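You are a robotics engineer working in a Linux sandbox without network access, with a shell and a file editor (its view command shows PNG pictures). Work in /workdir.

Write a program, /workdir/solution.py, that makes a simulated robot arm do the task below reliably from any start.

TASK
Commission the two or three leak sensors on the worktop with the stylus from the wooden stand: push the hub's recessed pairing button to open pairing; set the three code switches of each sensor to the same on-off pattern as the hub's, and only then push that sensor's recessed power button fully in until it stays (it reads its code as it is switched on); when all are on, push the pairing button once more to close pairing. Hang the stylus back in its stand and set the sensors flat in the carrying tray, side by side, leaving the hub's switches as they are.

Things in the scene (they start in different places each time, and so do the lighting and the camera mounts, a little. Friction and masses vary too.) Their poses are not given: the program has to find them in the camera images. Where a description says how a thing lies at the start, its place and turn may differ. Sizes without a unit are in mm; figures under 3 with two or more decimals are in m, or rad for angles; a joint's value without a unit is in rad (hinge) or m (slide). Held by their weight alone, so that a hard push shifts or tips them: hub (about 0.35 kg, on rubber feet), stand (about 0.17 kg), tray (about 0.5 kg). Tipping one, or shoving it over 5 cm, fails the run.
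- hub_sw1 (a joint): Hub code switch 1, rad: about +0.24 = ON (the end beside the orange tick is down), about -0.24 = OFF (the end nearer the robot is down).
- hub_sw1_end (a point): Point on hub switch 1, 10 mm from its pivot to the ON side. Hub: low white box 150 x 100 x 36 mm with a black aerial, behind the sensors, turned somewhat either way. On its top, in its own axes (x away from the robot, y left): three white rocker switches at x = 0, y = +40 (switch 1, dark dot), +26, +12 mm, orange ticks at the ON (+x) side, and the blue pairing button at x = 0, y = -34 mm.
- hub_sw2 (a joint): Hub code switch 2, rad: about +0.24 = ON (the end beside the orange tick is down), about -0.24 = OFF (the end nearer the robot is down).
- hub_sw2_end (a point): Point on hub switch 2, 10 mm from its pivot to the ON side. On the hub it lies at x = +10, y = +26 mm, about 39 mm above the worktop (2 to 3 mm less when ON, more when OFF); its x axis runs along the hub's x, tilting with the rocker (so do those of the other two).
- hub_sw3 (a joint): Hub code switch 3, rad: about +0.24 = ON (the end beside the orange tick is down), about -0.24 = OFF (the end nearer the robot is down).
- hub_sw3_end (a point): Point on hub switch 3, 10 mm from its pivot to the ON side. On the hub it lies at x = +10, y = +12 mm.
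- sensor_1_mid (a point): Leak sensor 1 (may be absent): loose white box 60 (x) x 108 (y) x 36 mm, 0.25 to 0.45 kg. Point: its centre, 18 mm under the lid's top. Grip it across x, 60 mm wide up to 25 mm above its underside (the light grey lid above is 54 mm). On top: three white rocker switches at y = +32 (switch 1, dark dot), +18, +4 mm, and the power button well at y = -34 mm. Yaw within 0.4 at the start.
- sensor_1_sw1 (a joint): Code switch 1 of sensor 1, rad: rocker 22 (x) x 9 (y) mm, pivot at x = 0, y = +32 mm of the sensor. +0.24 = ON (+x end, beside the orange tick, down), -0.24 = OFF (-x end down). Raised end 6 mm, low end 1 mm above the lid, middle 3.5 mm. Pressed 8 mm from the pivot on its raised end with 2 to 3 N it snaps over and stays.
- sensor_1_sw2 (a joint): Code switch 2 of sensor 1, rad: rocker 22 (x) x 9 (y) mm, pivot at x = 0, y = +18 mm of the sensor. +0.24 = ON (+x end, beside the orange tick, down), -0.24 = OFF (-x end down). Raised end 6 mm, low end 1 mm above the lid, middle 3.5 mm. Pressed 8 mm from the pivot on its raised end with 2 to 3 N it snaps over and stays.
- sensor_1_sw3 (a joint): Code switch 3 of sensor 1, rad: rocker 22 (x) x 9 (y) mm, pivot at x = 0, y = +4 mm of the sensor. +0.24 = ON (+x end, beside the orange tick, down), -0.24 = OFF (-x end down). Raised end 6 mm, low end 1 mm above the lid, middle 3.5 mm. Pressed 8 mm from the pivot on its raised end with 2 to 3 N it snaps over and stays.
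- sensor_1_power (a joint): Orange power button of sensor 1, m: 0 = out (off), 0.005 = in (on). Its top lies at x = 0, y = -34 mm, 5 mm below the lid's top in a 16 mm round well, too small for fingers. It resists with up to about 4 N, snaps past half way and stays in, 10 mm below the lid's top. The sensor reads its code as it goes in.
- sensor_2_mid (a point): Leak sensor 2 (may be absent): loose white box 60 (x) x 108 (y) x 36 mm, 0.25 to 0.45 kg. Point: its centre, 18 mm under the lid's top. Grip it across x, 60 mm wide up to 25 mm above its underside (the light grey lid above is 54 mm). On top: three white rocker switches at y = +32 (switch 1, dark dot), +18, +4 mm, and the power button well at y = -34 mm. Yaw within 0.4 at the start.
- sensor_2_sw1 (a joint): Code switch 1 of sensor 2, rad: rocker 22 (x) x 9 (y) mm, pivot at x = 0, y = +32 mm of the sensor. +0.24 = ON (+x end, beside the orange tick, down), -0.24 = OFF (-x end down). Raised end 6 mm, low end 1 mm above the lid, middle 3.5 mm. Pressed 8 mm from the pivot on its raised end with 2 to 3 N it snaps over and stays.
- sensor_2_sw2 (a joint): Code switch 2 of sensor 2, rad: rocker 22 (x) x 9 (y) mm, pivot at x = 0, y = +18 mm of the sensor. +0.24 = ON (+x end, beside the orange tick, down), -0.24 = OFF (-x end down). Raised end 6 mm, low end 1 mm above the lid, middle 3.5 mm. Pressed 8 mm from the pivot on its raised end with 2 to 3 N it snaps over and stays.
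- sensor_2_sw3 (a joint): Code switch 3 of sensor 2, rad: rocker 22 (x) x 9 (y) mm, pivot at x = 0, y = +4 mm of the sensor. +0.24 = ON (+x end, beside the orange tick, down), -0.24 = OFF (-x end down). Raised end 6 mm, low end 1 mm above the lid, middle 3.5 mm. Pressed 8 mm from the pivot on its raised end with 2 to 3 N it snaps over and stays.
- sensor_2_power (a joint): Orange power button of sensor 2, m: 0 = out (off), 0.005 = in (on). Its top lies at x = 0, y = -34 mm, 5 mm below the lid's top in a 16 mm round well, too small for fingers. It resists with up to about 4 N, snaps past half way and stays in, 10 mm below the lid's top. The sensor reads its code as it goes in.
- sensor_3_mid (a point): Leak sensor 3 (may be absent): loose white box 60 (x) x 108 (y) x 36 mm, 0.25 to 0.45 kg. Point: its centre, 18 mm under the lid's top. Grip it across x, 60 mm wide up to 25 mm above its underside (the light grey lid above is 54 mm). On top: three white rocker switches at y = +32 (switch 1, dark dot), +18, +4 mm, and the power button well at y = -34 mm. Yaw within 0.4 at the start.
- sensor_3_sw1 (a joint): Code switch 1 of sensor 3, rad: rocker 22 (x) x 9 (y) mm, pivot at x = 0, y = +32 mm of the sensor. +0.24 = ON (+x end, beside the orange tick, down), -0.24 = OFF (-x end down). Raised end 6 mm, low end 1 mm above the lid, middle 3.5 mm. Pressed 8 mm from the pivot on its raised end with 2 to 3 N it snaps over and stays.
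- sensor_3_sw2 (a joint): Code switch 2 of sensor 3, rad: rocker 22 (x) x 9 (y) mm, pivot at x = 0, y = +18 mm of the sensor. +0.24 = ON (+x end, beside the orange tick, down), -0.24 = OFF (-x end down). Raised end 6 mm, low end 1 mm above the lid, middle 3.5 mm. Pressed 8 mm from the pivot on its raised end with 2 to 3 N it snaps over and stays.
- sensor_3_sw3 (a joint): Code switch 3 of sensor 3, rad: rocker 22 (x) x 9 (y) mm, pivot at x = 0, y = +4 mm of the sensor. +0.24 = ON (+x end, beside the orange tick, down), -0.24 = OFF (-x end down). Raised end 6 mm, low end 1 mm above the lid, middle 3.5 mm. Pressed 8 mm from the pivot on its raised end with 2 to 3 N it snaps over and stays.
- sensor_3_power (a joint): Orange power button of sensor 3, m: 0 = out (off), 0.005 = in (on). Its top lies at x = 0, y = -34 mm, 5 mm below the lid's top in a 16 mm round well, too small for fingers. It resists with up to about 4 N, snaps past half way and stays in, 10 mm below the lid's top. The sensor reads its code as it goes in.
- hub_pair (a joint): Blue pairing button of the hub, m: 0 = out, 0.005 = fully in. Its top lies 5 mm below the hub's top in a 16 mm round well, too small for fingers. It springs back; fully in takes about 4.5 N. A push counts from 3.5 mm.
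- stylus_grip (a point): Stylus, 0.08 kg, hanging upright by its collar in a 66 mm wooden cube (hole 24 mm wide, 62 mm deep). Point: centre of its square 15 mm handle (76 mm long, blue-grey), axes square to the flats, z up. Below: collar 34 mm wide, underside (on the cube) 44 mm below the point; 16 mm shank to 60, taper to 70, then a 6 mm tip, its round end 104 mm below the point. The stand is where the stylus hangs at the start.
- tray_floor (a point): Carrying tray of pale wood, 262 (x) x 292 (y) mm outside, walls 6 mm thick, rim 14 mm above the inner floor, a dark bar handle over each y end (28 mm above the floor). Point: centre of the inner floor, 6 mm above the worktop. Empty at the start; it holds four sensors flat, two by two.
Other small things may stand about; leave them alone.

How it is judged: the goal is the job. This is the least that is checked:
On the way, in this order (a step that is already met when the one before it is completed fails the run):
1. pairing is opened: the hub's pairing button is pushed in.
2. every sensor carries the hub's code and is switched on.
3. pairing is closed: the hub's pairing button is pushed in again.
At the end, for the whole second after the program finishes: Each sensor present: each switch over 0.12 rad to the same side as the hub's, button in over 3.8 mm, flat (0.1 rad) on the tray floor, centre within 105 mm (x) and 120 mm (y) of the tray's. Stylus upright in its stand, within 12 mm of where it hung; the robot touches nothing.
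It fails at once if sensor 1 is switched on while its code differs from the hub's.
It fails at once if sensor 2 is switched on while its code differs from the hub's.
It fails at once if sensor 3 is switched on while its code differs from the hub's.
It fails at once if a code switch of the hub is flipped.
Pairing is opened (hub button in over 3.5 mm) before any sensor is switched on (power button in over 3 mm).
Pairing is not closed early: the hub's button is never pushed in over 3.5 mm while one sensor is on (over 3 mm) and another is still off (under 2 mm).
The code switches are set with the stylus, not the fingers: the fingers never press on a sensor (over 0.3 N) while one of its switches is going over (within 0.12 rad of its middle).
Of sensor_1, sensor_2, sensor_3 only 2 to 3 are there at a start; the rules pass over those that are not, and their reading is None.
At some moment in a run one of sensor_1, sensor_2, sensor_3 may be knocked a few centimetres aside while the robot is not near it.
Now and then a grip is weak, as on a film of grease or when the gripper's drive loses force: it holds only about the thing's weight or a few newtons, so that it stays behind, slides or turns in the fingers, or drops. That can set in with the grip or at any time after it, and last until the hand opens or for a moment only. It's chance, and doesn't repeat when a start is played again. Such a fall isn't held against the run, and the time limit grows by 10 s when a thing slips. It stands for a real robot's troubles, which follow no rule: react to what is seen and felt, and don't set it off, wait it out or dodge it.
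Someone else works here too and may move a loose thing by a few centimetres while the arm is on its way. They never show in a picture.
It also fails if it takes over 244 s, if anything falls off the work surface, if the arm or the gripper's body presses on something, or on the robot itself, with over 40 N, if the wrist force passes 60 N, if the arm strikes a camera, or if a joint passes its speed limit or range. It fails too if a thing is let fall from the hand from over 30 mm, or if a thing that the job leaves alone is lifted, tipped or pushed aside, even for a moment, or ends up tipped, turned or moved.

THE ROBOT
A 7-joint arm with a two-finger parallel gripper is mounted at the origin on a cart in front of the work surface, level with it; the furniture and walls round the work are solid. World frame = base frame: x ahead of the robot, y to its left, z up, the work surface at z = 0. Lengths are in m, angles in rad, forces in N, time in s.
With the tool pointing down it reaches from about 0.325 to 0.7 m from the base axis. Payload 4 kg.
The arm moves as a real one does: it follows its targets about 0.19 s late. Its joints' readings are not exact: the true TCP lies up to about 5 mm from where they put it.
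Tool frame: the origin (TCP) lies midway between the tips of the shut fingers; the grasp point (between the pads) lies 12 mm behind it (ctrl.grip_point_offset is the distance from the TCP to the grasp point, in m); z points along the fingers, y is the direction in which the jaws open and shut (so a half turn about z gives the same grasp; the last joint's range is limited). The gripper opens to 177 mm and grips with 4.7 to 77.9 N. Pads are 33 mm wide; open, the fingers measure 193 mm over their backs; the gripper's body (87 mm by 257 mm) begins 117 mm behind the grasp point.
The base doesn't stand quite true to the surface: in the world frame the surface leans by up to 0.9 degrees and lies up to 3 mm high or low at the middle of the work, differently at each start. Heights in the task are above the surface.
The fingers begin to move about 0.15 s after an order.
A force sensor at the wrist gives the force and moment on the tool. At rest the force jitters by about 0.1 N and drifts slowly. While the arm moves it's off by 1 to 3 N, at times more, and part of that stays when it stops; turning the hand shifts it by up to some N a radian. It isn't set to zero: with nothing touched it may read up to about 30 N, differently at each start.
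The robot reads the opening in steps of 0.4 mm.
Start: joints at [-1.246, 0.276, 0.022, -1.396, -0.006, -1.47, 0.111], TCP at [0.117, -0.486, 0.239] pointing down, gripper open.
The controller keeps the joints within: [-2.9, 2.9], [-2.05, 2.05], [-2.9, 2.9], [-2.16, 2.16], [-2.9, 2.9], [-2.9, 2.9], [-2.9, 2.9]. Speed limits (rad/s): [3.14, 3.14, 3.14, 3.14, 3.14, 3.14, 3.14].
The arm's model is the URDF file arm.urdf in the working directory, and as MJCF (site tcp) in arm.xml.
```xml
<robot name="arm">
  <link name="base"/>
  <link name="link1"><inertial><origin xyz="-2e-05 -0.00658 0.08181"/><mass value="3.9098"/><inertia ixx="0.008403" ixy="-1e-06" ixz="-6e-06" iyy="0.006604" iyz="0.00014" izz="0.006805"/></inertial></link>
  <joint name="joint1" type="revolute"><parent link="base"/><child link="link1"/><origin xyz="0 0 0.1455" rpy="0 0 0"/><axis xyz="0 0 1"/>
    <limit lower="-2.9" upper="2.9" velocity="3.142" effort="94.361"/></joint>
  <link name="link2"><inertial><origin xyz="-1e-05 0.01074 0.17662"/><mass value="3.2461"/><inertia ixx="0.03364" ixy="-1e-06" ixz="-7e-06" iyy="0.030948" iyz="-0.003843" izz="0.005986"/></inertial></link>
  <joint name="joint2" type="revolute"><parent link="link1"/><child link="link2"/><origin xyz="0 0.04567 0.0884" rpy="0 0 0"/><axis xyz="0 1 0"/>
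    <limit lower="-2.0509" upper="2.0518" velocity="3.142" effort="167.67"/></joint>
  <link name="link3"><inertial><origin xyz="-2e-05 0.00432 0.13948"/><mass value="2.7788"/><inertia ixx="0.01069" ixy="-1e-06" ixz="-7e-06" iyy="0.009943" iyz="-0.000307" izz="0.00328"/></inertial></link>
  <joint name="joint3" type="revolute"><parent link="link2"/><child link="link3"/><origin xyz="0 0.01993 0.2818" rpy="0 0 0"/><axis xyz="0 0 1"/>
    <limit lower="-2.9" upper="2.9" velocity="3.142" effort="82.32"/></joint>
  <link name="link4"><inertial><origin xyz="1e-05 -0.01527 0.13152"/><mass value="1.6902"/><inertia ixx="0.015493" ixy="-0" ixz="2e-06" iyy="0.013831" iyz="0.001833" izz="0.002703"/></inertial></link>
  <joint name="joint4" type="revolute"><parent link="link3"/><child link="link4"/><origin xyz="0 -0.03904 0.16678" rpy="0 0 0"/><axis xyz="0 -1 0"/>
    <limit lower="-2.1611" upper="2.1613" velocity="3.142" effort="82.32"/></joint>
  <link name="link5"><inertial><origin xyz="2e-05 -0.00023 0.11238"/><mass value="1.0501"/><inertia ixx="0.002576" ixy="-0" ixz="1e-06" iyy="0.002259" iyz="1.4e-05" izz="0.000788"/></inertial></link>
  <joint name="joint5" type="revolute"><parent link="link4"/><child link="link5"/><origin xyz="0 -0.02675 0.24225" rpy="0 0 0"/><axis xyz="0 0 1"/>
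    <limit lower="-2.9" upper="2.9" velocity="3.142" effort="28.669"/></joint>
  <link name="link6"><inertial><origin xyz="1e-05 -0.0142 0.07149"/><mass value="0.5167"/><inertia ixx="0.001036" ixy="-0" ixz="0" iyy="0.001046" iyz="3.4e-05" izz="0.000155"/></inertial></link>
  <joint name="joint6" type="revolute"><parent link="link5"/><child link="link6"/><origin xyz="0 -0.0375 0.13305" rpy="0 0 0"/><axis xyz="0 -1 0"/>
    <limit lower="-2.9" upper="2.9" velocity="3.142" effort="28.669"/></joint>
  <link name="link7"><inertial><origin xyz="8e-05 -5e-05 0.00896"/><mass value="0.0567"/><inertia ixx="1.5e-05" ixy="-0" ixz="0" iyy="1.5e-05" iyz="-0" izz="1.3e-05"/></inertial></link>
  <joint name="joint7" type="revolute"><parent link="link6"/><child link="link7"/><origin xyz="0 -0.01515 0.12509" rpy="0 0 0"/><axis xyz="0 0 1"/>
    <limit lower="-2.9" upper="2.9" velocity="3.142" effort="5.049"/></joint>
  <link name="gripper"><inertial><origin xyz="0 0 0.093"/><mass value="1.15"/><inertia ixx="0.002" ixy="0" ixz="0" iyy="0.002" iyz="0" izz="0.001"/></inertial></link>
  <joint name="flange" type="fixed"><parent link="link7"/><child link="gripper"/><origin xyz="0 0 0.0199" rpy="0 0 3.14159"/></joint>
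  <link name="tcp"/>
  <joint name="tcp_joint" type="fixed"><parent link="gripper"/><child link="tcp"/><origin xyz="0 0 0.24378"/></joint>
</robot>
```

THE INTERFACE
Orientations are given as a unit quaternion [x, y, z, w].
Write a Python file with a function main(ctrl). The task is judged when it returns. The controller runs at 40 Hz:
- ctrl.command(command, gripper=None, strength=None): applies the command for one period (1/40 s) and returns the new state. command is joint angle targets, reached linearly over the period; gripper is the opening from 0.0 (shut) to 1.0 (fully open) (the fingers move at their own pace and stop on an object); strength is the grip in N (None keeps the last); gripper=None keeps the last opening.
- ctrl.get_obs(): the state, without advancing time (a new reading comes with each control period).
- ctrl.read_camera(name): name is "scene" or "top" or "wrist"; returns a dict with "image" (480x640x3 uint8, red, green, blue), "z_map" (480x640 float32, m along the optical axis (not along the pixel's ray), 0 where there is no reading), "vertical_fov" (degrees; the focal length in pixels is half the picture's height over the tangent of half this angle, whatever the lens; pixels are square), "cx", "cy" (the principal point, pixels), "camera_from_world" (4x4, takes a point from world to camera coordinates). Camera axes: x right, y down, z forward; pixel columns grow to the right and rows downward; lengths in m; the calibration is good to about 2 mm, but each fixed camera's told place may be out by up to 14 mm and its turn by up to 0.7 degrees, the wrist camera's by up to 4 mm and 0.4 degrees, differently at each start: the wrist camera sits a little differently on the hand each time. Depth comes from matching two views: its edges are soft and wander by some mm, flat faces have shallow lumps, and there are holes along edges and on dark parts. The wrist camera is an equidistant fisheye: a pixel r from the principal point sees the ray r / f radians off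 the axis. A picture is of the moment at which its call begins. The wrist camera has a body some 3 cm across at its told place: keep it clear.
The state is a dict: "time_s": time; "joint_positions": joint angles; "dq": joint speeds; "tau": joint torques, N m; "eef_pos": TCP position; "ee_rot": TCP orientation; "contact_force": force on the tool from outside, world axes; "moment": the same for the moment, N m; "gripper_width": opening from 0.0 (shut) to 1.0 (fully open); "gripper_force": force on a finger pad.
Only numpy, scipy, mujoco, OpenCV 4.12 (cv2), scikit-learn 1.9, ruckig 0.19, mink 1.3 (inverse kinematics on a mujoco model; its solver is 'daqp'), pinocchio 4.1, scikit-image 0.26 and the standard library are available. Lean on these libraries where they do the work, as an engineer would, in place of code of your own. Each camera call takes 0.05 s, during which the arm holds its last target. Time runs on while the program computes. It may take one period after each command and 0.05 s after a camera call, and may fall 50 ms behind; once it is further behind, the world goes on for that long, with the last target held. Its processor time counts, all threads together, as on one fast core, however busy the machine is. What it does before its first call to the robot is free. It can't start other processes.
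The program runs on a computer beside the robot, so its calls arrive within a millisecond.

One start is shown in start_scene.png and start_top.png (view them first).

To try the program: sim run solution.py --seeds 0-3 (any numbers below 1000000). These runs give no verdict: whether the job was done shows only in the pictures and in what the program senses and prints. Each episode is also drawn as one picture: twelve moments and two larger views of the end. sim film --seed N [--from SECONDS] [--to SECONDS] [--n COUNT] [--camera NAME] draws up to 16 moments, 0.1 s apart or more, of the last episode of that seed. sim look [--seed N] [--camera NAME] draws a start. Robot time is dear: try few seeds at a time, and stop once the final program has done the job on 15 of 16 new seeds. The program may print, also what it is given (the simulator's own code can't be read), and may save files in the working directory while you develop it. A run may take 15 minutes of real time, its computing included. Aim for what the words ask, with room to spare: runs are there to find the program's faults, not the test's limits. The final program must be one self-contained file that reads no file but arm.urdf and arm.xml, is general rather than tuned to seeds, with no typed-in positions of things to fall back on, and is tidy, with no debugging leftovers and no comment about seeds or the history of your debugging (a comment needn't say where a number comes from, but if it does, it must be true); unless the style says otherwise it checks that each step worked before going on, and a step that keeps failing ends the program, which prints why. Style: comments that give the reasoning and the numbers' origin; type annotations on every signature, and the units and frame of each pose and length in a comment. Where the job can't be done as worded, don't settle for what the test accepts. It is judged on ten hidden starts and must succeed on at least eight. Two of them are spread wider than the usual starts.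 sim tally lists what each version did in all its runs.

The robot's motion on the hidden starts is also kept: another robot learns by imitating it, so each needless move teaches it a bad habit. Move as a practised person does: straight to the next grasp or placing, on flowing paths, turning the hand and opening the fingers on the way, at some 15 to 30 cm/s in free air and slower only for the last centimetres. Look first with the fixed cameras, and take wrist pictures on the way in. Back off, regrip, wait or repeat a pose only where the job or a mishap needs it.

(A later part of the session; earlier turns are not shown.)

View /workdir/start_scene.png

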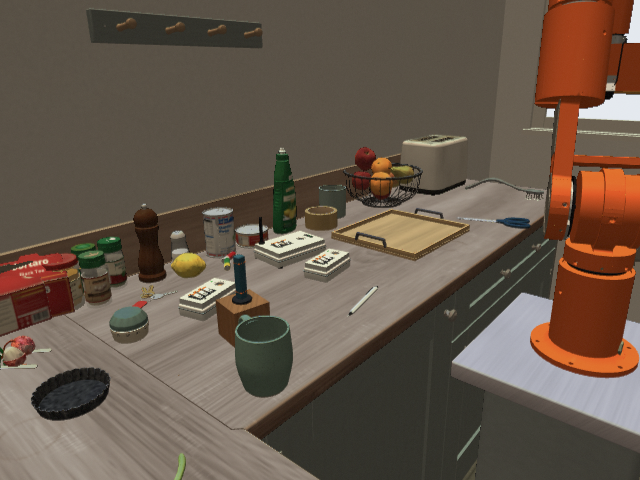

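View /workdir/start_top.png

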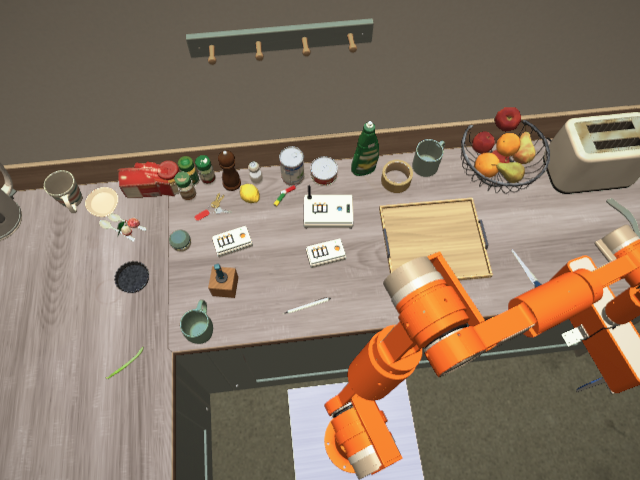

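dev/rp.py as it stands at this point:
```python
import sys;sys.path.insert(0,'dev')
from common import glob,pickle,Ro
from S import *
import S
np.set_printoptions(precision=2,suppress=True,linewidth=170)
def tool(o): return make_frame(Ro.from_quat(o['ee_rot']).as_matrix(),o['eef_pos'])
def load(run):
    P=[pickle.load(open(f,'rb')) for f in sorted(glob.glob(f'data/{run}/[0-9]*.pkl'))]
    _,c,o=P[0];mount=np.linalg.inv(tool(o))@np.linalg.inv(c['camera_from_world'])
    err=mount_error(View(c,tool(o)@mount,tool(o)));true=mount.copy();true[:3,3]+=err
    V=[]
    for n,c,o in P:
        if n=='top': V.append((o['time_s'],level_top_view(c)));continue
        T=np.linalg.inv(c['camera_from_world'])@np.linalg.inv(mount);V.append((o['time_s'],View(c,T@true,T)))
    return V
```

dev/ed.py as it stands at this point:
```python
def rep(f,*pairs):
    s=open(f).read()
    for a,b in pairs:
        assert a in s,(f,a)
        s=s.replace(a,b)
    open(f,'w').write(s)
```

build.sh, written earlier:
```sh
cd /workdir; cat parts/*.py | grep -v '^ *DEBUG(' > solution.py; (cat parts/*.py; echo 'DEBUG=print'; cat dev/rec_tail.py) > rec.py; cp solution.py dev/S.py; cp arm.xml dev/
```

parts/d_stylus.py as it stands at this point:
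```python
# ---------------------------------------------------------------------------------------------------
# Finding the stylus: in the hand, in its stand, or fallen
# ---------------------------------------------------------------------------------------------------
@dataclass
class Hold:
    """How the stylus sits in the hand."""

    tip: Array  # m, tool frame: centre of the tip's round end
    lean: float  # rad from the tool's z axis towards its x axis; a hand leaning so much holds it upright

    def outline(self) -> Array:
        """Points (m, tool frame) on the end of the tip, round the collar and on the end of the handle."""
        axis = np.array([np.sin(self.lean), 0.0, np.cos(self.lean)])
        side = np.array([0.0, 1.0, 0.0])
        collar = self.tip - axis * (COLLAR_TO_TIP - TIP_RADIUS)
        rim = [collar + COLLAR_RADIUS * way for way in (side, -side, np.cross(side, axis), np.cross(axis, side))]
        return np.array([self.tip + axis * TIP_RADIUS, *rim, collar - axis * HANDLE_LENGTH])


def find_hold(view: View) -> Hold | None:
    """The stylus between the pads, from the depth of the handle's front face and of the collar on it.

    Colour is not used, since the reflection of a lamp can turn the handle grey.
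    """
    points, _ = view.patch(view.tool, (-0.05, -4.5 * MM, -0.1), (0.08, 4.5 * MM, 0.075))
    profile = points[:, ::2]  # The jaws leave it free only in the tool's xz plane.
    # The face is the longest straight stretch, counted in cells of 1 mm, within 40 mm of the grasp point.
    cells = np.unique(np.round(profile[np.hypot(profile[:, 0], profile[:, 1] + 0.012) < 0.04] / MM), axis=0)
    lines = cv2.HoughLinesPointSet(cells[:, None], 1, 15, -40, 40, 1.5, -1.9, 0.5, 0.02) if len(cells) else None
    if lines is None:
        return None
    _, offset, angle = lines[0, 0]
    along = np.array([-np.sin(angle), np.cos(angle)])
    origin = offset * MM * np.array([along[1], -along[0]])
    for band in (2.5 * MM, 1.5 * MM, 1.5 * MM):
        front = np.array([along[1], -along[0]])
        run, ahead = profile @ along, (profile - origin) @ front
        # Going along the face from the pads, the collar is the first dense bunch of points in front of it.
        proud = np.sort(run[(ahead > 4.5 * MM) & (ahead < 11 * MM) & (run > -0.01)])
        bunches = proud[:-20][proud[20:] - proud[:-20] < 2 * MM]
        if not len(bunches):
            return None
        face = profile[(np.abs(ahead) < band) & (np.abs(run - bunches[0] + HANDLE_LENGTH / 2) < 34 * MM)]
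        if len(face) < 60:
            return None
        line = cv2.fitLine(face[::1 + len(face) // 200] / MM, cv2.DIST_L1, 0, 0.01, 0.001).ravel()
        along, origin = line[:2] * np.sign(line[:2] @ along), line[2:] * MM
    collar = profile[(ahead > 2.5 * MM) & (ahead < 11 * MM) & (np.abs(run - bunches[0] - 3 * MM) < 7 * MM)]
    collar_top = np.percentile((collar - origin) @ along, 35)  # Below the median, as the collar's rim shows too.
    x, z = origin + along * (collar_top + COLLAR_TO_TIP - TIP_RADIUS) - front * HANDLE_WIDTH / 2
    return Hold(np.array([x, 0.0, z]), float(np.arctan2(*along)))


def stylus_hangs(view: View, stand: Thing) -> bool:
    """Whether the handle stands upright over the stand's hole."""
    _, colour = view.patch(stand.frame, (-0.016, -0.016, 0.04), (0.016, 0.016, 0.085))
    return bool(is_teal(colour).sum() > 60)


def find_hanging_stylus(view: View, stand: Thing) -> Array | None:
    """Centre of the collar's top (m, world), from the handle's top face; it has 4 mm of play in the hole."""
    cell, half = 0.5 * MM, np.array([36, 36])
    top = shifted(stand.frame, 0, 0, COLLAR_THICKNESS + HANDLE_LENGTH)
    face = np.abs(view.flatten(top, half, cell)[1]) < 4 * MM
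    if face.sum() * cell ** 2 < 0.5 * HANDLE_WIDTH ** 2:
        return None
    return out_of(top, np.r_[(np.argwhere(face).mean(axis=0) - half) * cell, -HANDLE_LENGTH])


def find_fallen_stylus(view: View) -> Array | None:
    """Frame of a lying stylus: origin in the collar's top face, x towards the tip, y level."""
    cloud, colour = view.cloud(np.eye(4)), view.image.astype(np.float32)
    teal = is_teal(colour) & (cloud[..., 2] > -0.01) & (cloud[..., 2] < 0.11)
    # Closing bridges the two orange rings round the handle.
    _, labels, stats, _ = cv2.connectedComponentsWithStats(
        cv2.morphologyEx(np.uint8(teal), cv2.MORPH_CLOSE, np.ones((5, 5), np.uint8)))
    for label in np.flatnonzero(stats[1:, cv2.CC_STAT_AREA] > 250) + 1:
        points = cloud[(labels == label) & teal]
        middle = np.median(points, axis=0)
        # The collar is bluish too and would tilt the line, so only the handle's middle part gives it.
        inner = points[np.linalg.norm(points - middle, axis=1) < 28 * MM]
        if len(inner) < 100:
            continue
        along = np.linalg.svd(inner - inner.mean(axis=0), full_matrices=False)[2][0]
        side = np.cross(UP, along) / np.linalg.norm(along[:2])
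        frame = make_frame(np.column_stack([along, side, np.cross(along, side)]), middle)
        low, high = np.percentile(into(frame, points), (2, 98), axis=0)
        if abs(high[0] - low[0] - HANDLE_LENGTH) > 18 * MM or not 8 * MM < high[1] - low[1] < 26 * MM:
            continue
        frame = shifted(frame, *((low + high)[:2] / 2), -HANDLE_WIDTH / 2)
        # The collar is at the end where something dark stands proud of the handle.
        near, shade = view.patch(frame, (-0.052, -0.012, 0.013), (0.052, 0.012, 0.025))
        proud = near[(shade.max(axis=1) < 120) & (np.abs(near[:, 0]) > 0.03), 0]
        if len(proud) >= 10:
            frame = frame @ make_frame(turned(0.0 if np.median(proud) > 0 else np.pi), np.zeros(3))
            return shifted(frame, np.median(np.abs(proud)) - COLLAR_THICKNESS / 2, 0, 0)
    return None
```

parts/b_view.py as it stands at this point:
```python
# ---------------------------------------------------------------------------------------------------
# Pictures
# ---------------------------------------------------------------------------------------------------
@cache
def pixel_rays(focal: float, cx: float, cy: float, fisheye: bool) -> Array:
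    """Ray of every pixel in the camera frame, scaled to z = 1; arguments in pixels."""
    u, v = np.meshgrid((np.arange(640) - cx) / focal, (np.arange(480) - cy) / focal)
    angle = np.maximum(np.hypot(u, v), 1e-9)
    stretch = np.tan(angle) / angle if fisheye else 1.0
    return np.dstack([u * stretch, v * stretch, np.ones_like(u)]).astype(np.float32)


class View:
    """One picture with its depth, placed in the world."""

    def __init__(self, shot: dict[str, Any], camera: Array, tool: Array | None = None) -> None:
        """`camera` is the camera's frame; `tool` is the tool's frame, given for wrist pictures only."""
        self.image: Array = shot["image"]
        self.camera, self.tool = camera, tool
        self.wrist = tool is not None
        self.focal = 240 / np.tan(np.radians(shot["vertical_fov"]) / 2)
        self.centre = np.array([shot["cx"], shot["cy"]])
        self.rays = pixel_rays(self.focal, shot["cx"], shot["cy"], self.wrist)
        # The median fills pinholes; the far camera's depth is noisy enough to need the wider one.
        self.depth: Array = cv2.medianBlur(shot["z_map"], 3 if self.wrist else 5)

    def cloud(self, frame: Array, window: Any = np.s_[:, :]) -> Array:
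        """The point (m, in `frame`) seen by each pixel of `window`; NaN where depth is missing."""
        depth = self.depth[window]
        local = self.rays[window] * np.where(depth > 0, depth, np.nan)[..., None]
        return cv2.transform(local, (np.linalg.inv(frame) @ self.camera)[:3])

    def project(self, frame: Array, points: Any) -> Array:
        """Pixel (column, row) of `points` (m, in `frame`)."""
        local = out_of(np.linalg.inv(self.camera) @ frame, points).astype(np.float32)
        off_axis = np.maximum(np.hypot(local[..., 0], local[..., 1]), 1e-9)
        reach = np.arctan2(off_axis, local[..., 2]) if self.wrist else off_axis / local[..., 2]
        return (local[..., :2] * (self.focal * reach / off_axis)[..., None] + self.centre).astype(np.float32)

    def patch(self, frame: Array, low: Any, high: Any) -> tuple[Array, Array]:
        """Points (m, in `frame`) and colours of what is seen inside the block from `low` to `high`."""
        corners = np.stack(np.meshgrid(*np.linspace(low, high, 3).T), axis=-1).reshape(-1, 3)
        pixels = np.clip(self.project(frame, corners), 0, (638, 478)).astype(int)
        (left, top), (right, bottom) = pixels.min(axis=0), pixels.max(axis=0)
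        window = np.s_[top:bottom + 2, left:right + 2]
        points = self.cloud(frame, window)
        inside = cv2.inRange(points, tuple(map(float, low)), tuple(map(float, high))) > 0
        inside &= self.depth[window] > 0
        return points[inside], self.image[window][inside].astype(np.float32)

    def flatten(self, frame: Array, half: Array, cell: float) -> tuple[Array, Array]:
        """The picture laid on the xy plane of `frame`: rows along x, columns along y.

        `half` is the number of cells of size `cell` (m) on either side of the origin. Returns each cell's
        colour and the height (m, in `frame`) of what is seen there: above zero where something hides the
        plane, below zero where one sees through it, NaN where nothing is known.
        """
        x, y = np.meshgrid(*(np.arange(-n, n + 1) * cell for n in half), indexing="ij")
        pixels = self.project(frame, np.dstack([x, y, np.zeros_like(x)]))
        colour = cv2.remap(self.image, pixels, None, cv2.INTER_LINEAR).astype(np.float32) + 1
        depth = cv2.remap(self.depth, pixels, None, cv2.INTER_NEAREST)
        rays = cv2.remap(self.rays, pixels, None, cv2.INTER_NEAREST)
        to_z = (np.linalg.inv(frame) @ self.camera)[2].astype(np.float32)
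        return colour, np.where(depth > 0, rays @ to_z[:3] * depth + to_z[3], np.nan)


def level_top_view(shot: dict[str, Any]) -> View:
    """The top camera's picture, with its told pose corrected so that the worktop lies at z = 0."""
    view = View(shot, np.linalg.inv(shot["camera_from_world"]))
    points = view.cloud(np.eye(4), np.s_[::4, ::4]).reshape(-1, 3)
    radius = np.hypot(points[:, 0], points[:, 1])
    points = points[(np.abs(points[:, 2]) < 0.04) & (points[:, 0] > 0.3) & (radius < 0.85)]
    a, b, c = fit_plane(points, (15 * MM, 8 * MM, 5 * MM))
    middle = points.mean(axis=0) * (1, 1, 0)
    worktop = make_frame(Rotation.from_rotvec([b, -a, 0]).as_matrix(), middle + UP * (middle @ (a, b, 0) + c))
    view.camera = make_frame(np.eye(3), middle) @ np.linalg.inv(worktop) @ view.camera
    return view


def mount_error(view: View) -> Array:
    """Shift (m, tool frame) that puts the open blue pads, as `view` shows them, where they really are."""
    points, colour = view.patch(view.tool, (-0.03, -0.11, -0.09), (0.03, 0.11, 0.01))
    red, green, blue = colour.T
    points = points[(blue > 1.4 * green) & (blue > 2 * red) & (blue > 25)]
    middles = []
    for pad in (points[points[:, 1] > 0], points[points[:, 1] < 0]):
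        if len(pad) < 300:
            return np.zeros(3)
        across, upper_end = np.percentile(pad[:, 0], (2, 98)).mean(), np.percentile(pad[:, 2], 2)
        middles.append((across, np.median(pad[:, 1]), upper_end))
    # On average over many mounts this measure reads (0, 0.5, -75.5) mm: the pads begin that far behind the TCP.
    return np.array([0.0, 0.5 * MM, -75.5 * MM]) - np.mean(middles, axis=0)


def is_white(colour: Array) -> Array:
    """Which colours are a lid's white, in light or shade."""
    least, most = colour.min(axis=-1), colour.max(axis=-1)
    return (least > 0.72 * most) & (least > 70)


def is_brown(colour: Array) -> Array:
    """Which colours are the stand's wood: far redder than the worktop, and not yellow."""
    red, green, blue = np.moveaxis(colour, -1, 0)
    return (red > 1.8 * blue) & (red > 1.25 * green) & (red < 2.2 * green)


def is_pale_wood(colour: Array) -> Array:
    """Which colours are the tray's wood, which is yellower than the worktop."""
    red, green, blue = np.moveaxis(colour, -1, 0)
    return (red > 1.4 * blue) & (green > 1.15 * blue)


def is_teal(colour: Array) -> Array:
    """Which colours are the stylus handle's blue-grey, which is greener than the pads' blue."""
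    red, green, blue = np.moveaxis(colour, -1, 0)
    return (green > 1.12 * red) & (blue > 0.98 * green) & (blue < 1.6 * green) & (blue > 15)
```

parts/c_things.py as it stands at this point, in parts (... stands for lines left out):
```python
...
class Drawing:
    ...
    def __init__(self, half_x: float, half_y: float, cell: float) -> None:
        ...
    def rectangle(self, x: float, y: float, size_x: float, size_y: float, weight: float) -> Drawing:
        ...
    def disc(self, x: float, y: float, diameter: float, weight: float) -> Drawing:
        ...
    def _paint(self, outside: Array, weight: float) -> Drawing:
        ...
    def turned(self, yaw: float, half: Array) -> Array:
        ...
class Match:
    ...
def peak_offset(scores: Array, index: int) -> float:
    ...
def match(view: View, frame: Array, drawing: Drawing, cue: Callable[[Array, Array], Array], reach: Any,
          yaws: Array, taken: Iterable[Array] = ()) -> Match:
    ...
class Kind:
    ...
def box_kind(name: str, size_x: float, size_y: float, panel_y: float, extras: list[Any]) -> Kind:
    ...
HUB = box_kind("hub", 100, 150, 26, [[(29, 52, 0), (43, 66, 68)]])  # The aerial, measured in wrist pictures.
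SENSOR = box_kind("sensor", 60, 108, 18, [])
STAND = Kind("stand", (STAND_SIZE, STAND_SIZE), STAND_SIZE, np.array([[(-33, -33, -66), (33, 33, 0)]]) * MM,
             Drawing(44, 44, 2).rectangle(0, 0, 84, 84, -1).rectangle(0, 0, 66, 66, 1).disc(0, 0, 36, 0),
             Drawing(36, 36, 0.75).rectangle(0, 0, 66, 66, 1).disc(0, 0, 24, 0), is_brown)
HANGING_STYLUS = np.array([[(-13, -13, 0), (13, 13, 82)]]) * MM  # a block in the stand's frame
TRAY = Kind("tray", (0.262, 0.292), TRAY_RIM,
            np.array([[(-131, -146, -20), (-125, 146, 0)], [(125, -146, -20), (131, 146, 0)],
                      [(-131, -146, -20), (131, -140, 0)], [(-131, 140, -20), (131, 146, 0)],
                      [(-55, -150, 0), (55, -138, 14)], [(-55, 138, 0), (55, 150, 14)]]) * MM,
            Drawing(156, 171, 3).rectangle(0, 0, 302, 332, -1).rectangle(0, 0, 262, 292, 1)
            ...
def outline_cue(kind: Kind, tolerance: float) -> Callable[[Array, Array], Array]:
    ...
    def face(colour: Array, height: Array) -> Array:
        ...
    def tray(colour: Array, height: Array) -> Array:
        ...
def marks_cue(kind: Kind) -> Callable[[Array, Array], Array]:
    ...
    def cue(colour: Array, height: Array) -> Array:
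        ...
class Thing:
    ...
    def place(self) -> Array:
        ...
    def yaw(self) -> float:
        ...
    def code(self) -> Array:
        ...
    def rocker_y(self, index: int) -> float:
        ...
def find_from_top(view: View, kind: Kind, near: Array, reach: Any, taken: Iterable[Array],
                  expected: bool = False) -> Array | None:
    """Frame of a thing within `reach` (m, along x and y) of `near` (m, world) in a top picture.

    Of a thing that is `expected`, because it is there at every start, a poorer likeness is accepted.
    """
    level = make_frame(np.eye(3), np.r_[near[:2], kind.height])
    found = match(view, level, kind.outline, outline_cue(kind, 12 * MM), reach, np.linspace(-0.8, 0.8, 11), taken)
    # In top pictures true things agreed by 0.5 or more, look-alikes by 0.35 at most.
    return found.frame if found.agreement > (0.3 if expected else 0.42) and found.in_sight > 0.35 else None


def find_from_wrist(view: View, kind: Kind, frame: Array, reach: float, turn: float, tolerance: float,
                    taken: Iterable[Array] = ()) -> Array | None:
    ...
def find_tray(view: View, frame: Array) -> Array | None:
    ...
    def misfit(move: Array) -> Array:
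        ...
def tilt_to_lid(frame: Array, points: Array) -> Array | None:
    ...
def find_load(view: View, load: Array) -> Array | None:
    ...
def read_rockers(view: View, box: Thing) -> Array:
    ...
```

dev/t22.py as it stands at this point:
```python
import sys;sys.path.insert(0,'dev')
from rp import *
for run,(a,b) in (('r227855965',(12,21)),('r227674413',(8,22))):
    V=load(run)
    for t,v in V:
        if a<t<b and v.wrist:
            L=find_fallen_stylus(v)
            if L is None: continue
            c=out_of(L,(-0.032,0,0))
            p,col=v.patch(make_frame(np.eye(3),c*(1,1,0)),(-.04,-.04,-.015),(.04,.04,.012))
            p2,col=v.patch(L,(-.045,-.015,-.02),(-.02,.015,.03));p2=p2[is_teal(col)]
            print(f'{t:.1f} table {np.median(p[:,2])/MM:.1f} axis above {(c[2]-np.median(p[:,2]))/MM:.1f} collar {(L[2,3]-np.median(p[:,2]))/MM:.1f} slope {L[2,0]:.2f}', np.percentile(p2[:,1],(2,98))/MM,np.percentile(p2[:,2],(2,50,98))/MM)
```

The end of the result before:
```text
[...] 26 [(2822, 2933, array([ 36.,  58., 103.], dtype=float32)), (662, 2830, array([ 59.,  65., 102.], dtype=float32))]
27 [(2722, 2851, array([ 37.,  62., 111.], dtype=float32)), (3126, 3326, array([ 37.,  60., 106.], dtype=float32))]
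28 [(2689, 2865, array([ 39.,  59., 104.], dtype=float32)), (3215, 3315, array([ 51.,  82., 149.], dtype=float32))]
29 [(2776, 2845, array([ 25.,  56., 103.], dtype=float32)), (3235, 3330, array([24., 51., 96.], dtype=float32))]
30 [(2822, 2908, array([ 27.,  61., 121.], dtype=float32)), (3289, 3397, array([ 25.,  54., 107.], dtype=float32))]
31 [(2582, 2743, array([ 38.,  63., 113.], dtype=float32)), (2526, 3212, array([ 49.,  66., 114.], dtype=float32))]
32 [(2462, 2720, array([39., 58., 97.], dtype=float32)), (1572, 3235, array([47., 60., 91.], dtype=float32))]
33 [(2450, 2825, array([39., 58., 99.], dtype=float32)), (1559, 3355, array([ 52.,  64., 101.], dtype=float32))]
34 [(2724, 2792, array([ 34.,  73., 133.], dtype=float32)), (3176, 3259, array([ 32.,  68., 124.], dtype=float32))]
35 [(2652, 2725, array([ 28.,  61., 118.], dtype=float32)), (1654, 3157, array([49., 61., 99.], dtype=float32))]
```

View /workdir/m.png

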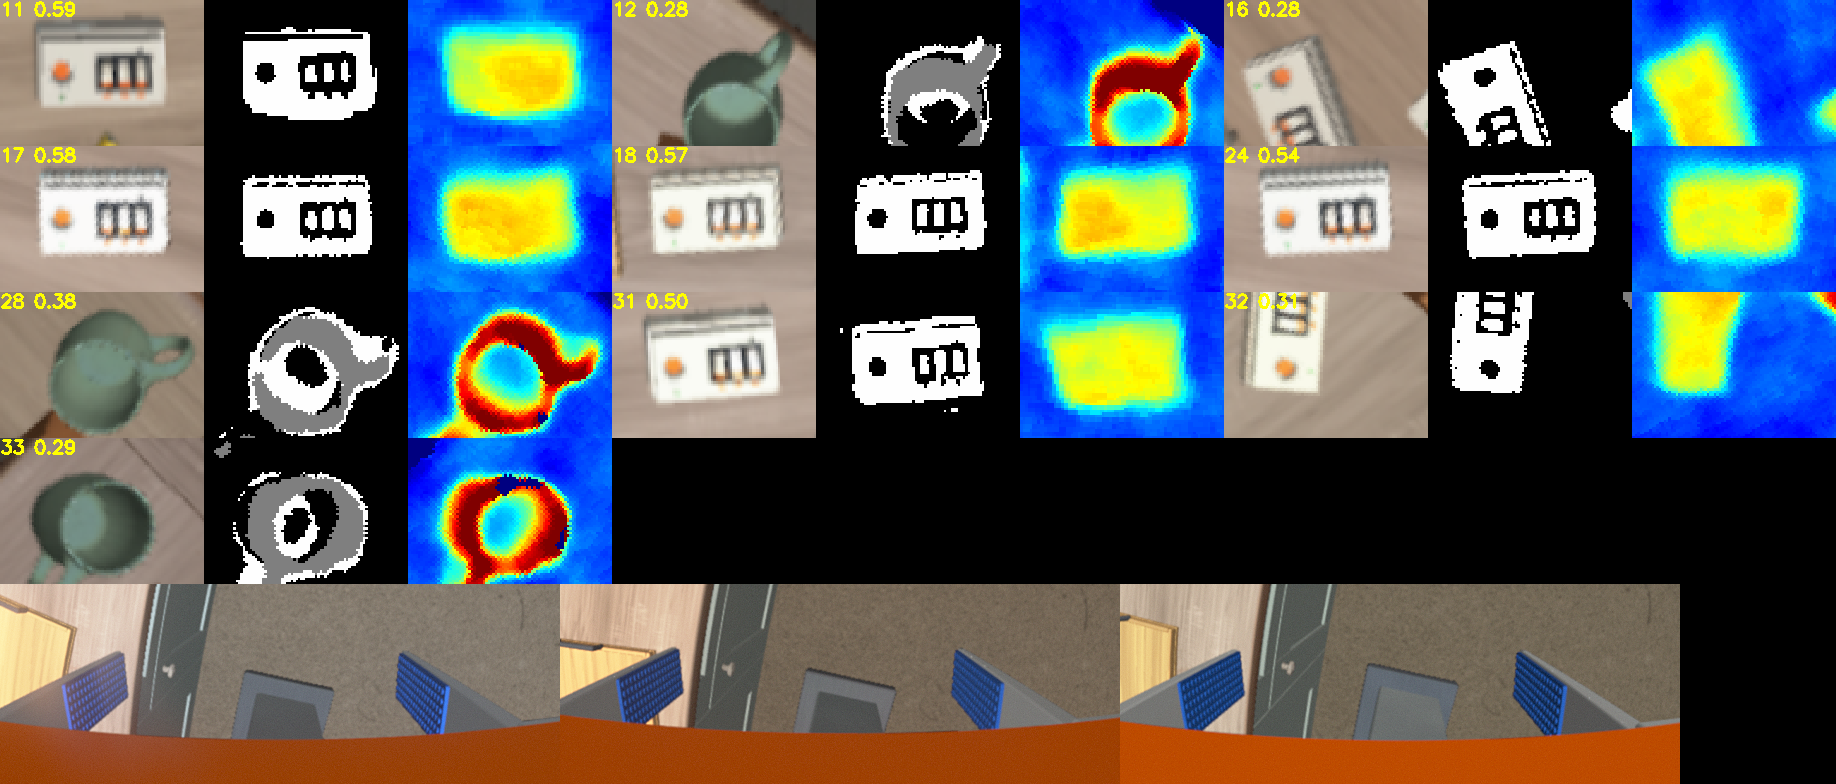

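```bash
cd /workdir && python - <<'E'
import sys;sys.path.insert(0,'dev')
from rp import *
fs=sorted(glob.glob('data/start_*.pkl'))
ims=[pickle.load(open(fs[i],'rb'))['wrist']['image'][...,::-1] for i in (17,26,15)]
V=load('r230111717');ims+=[V[i][1].image[...,::-1] for i in (6,7,13)]
cv2.imwrite('m.png',np.vstack([np.hstack(ims[:3]),np.hstack(ims[3:])]))
E
```

View /workdir/m.png

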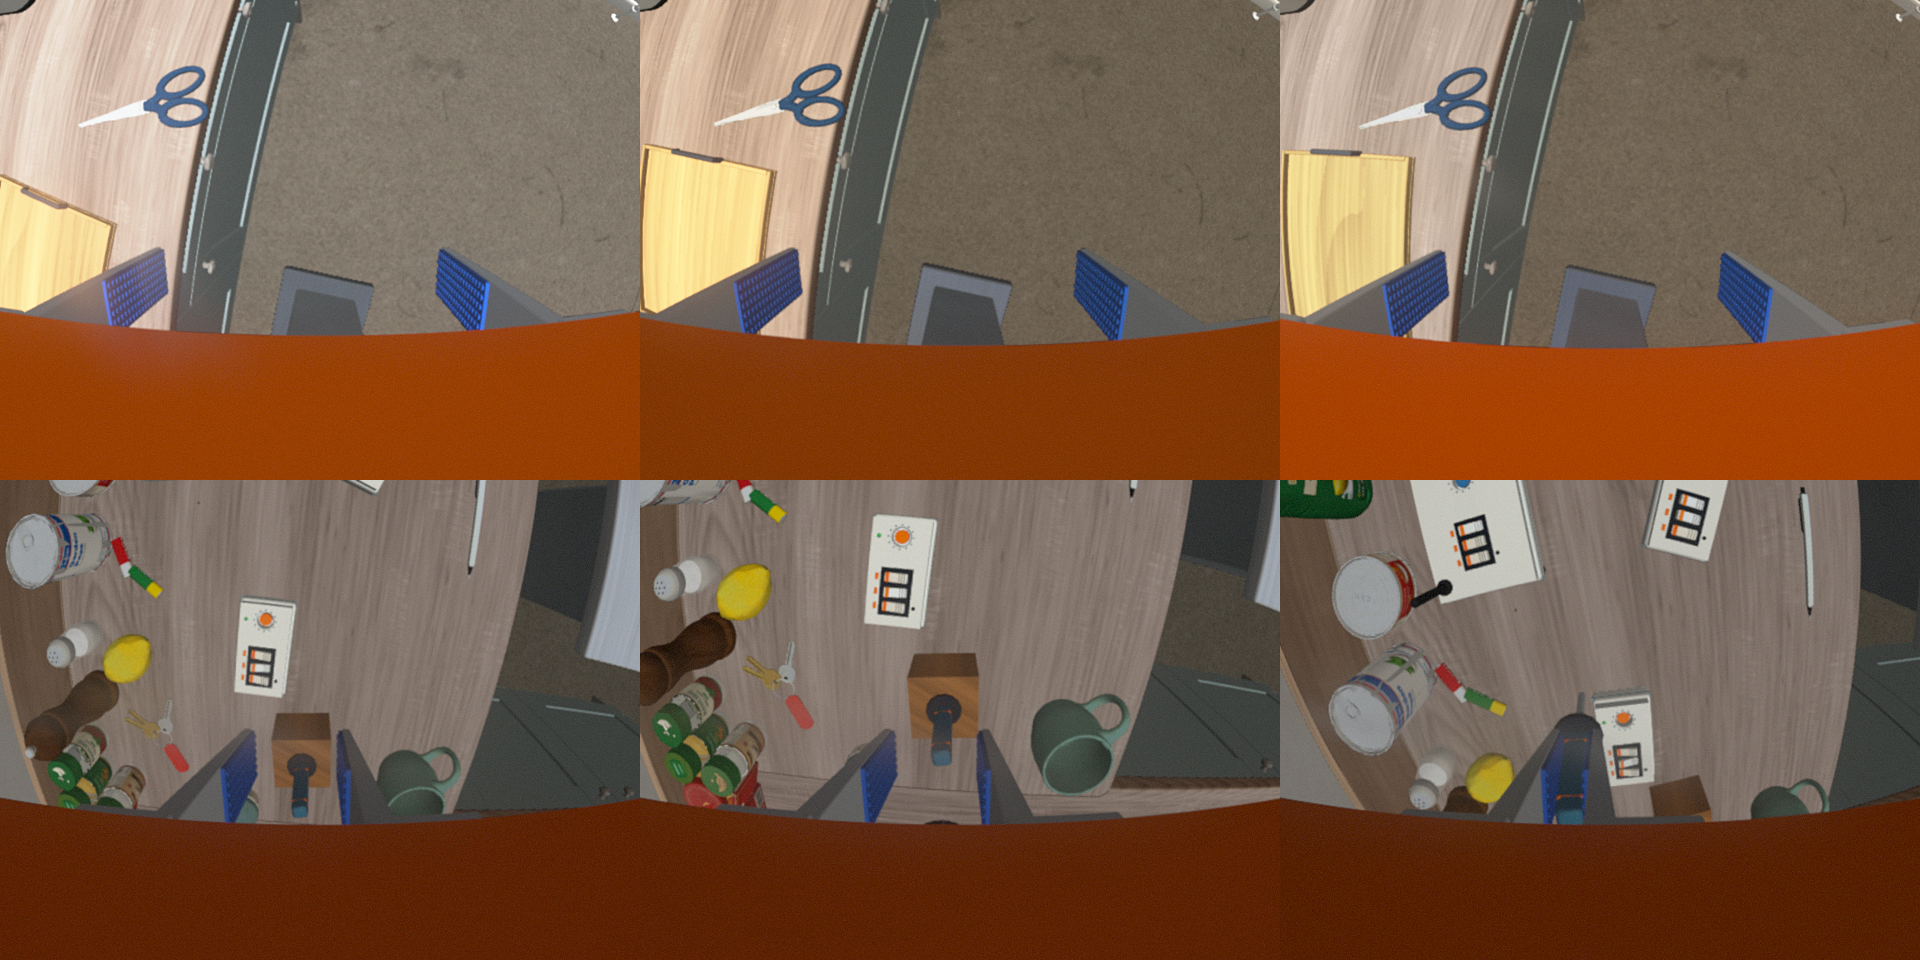

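```bash
cd /workdir && cat > dev/t38.py <<'E'
import sys,copy,collections;sys.path.insert(0,'dev')
from rp import *
yy,xx=np.mgrid[:480,:640]
def smudge(v,c,a):
    w=copy.copy(v);im=v.image.astype(np.float32);b=cv2.resize(cv2.GaussianBlur(cv2.resize(im,(80,60),interpolation=cv2.INTER_AREA),(0,0),6),(640,480))
    g=a*np.exp(-((xx-c[0])**2+(yy-c[1])**2)/2/60**2)[...,None];w.image=np.uint8(im*(1-g)+b*g);return w
st=collections.defaultdict(list)
for run in sys.argv[1:]:
    V=load(run);sc=Scene(V[1][1])
    for t,v in V[2:]:
        if not v.wrist: continue
        for th in sc.things:
            c,r=v.project(th.frame,np.zeros((1,3)))[0]
            if not(0<c<640 and 0<r<370) or not sc.see(v,th) or np.linalg.norm(v.tool[:2,3]-th.place[:2])>(.12 if th.kind is TRAY else .08): continue
            for a in (.3,.5):
                w=smudge(v,(c,r),a);F,ev=th.frame.copy(),th.evidence.copy();ok=sc.see(w,th)
                st[th.kind.name,a].append(np.linalg.norm(th.place-F[:3,3])/MM if ok else np.nan);th.frame,th.evidence=F,ev
                if th.kind is STAND and stylus_hangs(v,th): st['hangs',a].append(0 if stylus_hangs(smudge(v,(c,r+25),a),th) else np.nan)
for k,e in sorted(st.items()):
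    e=np.array(e);print(k,len(e),'lost',np.isnan(e).sum(),np.nanpercentile(e,(50,95,100)))
E
python dev/t38.py r228367160 r229248084 r227359764 r228819631 r230111717 r230187509 r230121730 r230164882
```

```text
('hangs', 0.3) 48 lost 0 [0. 0. 0.]
('hangs', 0.5) 48 lost 6 [0. 0. 0.]
('hub', 0.3) 50 lost 0 [0.09 0.3  1.  ]
('hub', 0.5) 50 lost 0 [0.13 0.6  3.91]
('sensor', 0.3) 156 lost 0 [0.08 0.16 0.32]
('sensor', 0.5) 156 lost 0 [0.14 0.35 0.83]
('stand', 0.3) 58 lost 0 [0.33 2.47 3.3 ]
('stand', 0.5) 58 lost 7 [0.74 3.19 3.74]
('tray', 0.3) 53 lost 0 [0.34 1.9  7.21]
('tray', 0.5) 53 lost 0 [0.34 1.9  7.21]
```

```bash
cd /workdir && cp dev/S.py dev/S_old.py && python - <<'E'
import sys;sys.path.insert(0,'dev')
from ed import rep
rep('parts/d_stylus.py',
("    Colour is not used, since the reflection of a lamp can turn the handle grey.","    Colour is not used, since a smudge on the lens can turn the handle grey."),
('''    _, colour = view.patch(stand.frame, (-0.016, -0.016, 0.04), (0.016, 0.016, 0.085))
    return bool(is_teal(colour).sum() > 60)
''','''    points, _ = view.patch(stand.frame, (-0.016, -0.016, 0.04), (0.016, 0.016, 0.085))
    across_jaws = points[:, :2] @ (stand.frame[:3, :3].T @ view.tool[:3, 1])[:2]
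    return bool((np.abs(across_jaws) < 4 * MM).sum() > 40)  # Further out the fingers may stand.
'''))
rep('parts/b_view.py',
('''    points = points[(blue > 1.4 * green) & (blue > 2 * red) & (blue > 25)]
''','''    points = points[(blue > 1.25 * green) & (blue > 1.15 * red) & (blue > 25)]  # even through a smudge on the lens
'''),
('''far redder than the worktop, and not yellow."""''','''redder than the worktop, even through a smudge, and not yellow."""'''),
("(red > 1.8 * blue) & (red > 1.25 * green)","(red > 1.55 * blue) & (red > 1.2 * green)"))
rep('parts/c_things.py',
('''    # In top pictures true things agreed by 0.5 or more, look-alikes by 0.35 at most.
    return found.frame if found.agreement > (0.3 if expected else 0.42) and found.in_sight > 0.35 else None
''','''    # By this measure sensors scored 0.5 or more in top pictures, and look-alikes 0.31 at most.
    return found.frame if found.agreement * found.in_sight > (0.2 if expected else 0.4) else None
'''))
E
sh build.sh; python dev/t38.py r228367160 r229248084 r227359764 r228819631 r230111717 r230187509 r230121730 r230164882
cat > dev/t39.py <<'E'
import sys;sys.path.insert(0,'dev')
from rp import *
import S_old
last=[];_m=S.match
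def m(*a,**k):
    r=_m(*a,**k);last.append(r);return r
S.match=m
M=[]
for k,f in enumerate(sorted(glob.glob('data/start_*.pkl'))):
    d=pickle.load(open(f,'rb'));last.clear();v=level_top_view(d['top']);sc=Scene(v);so=S_old.Scene(v)
    c=d['wrist'];w=View(c,np.linalg.inv(c['camera_from_world']),tool(d['obs']));a,b=mount_error(w)/MM,S_old.mount_error(w)/MM;M.append((a,a-b))
    print(k,' '.join(f'{r.agreement*r.in_sight:.2f}' for r in last),len(sc.sensors)==len(so.sensors),(sc.stand.place-so.stand.place)[:2]/MM,f'{sc.stand.yaw-so.stand.yaw:.2f}',a,a-b)
print(np.mean(M,0),np.median(M,0))
for run in ('r228367160','r227855965','r227674413','r230111717'):
    V=load(run);sc=Scene(V[1][1]);o=''
    for t,v in V[2:]:
        if v.wrist and sc.see(v,sc.stand): o+=f' {t:.1f}:{int(stylus_hangs(v,sc.stand))}{int(S_old.stylus_hangs(v,sc.stand))}'
    print(run,o)
E
python dev/t39.py
```

```text
('hangs', 0.3) 49 lost 0 [0. 0. 0.]
('hangs', 0.5) 49 lost 0 [0. 0. 0.]
('hub', 0.3) 50 lost 0 [0.08 0.3  1.  ]
('hub', 0.5) 50 lost 0 [0.13 0.6  3.9 ]
('sensor', 0.3) 156 lost 0 [0.08 0.17 0.31]
('sensor', 0.5) 156 lost 0 [0.14 0.35 0.63]
('stand', 0.3) 58 lost 0 [0.34 2.45 3.3 ]
('stand', 0.5) 58 lost 0 [0.72 3.25 3.75]
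('tray', 0.3) 53 lost 0 [0.3  1.24 2.48]
('tray', 0.5) 53 lost 0 [0.3  1.24 2.48]
0 0.67 0.84 0.42 0.75 0.74 0.66 True [0.83 0.22] 0.01 [-1.33 -0.2   2.48] [-0.01  0.    0.2 ]
1 0.70 0.80 0.46 0.74 0.73 0.74 True [0.21 0.04] -0.01 [ 1.79 -0.59 -0.57] [0.07 0.   0.26]
2 0.68 0.81 0.53 0.79 0.71 0.23 True [0.17 0.17] 0.01 [0.29 2.66 0.92] [ 0.01 -0.01  0.13]
3 0.59 0.77 0.45 0.75 0.74 0.71 True [0.07 0.  ] -0.00 [ 0.5  -1.2   2.52] [ 0.04 -0.    0.16]
4 0.66 0.83 0.49 0.74 0.72 0.63 True [0.36 0.16] -0.00 [-2.23  0.   -2.44] [ 0.04 -0.    0.23]
5 0.59 0.77 0.42 0.75 0.68 0.68 True [ 0.23 -0.06] 0.00 [-4.23 -1.09 -1.5 ] [-0.03  0.    0.24]
6 0.65 0.83 0.47 0.69 0.67 0.64 True [ 0.63 -0.07] 0.01 [-0.41 -1.19  2.94] [ 0.14 -0.    0.24]
7 0.56 0.73 0.47 0.77 0.62 0.24 True [0.01 0.71] -0.00 [-0.46  1.04  0.57] [0.07 0.   0.14]
8 0.61 0.84 0.45 0.73 0.70 0.71 True [0.3  0.43] 0.01 [-0.15  1.22  0.72] [-0.01  0.    0.16]
9 0.65 0.80 0.50 0.72 0.71 0.65 True [0.21 0.62] 0.01 [ 0.8   2.48 -1.73] [ 0.06 -0.    0.15]
10 0.65 0.81 0.49 0.77 0.64 0.16 True [ 0.36 -0.69] -0.00 [-1.49 -1.66  1.73] [-0.36  0.02  0.06]
11 0.67 0.81 0.41 0.79 0.67 0.59 True [0.28 0.88] 0.00 [ 1.66 -1.49 -1.07] [-0.02  0.    0.24]
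12 0.66 0.80 0.47 0.72 0.70 0.22 True [ 0.18 -0.  ] 0.00 [ 0.72  0.88 -1.01] [-0.23  0.02  0.14]
13 0.54 0.73 0.42 0.75 0.74 0.74 True [0.27 0.26] 0.00 [-3.28 -2.05  0.52] [0.09 0.   0.25]
14 0.59 0.77 0.42 0.74 0.70 0.21 True [0.28 0.82] -0.02 [ 2.42 -0.31  0.16] [0.17 0.   0.21]
15 0.53 0.82 0.38 0.65 0.63 0.53 True [0.42 0.08] 0.01 [-0.07 -2.13  0.58] [-0.23  0.05  0.06]
16 0.65 0.80 0.51 0.78 0.65 0.28 True [ 0.2  -0.37] -0.01 [-4.06  2.09 -1.3 ] [-0.08  0.02  0.13]
17 0.66 0.82 0.49 0.66 0.58 0.12 True [0.49 0.26] -0.00 [-1.45 -1.1  -1.42] [-1.45 -1.1  -1.42]
18 0.66 0.83 0.48 0.68 0.57 0.20 True [0.41 0.43] 0.01 [ 0.13 -1.57 -0.35] [ 0.03 -0.    0.16]
19 0.56 0.67 0.50 0.74 0.70 0.67 True [0.82 0.05] 0.00 [-3.58 -3.93 -0.47] [ 0.11 -0.    0.17]
20 0.61 0.78 0.47 0.76 0.76 0.70 True [0.4  0.12] -0.01 [-5.04  2.6   1.22] [ 0.18 -0.    0.17]
21 0.66 0.82 0.51 0.69 0.61 0.15 True [0.07 0.28] 0.01 [-3.95  1.04  0.12] [-0.15 -0.    0.21]
22 0.61 0.82 0.43 0.72 0.68 0.15 True [0.03 0.54] 0.01 [-2.49  0.17 -2.38] [-0.04 -0.    0.17]
23 0.61 0.78 0.46 0.68 0.69 0.68 True [ 0.87 -0.24] -0.02 [-3.09  0.84 -0.35] [-0.01  0.    0.18]
24 0.53 0.82 0.43 0.67 0.54 0.19 True [0.37 0.37] -0.00 [-1.15 -2.76  0.99] [-0.28  0.05  0.1 ]
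25 0.68 0.78 0.44 0.70 0.71 0.67 True [ 0.5  -0.05] -0.00 [-4.47  0.34  3.25] [0.09 0.   0.23]
26 0.65 0.79 0.42 0.71 0.70 0.63 True [ 0.17 -0.08] -0.00 [-2.03  1.13  3.46] [-0.45 -0.02 -0.1 ]
27 0.65 0.75 0.48 0.77 0.73 0.66 True [0.06 0.47] 0.02 [-0.05 -0.89  0.4 ] [0.16 0.   0.19]
28 0.58 0.66 0.44 0.68 0.67 0.26 True [-0.77  0.63] 0.00 [-4.03 -0.69  2.65] [ 0.24 -0.    0.17]
29 0.61 0.81 0.57 0.69 0.68 0.67 True [0.07 0.27] 0.02 [ 1.32 -0.09  0.04] [0.01 0.   0.17]
30 0.66 0.81 0.38 0.69 0.60 0.25 True [-0.09  0.53] 0.00 [-0.62 -0.39  0.23] [ 0.04 -0.    0.28]
31 0.63 0.78 0.47 0.70 0.50 0.23 True [0.07 0.32] 0.01 [ 0.81  0.3  -1.9 ] [-0.25  0.02  0.13]
32 0.65 0.83 0.46 0.69 0.67 0.31 True [0.33 0.17] 0.00 [-3.45  1.85  1.  ] [-0.49  0.03  0.01]
33 0.62 0.80 0.47 0.72 0.70 0.18 True [0.09 0.3 ] -0.01 [-2.93  4.05  1.8 ] [-0.47  0.02  0.01]
34 0.63 0.80 0.40 0.70 0.68 0.67 True [0.65 0.12] 0.00 [ 1.63  0.34 -0.61] [ 0.12 -0.    0.23]
35 0.59 0.82 0.45 0.79 0.71 0.64 True [0.3 0.3] -0.00 [-3.36 -1.5  -2.27] [-0.41  0.04  0.06]
[[-1.32 -0.05  0.25]
 [-0.09 -0.02  0.11]] [[-1.24 -0.15  0.2 ]
 [ 0.    0.    0.17]]
r228367160  4.1:00 4.5:11 4.8:11 6.2:11 6.7:11 7.4:00 33.0:00 33.3:00 34.6:11 34.9:11 35.9:11
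r227855965  4.1:00 4.5:11 4.8:11 6.3:11 6.8:11 7.1:11 25.0:00 25.3:00 26.6:11 26.9:11 27.9:11 28.3:11 28.6:11 30.1:11 30.6:11 31.0:00 47.2:00 48.5:11 48.8:11 49.4:11 49.9:11
r227674413  4.3:11 4.6:11 6.1:11 6.6:11 6.9:11 7.4:00 27.0:00 27.3:00 28.6:11 28.9:11 29.8:11 30.2:11 30.5:11 32.0:11 32.5:11 32.8:11 33.2:00 37.3:00 37.6:00 38.4:00 38.9:00 39.0:00 39.9:00 40.4:00 40.7:00 41.5:00 42.0:00 42.2:00 44.3:00 44.6:00 45.5:00 46.0:00 46.2:00 57.0:00 57.4:00 57.7:00 59.0:11 59.3:11 60.0:11 60.5:11
r230111717  3.8:00 4.2:11 4.5:11 5.9:11 6.5:11 6.8:10 7.3:00
```

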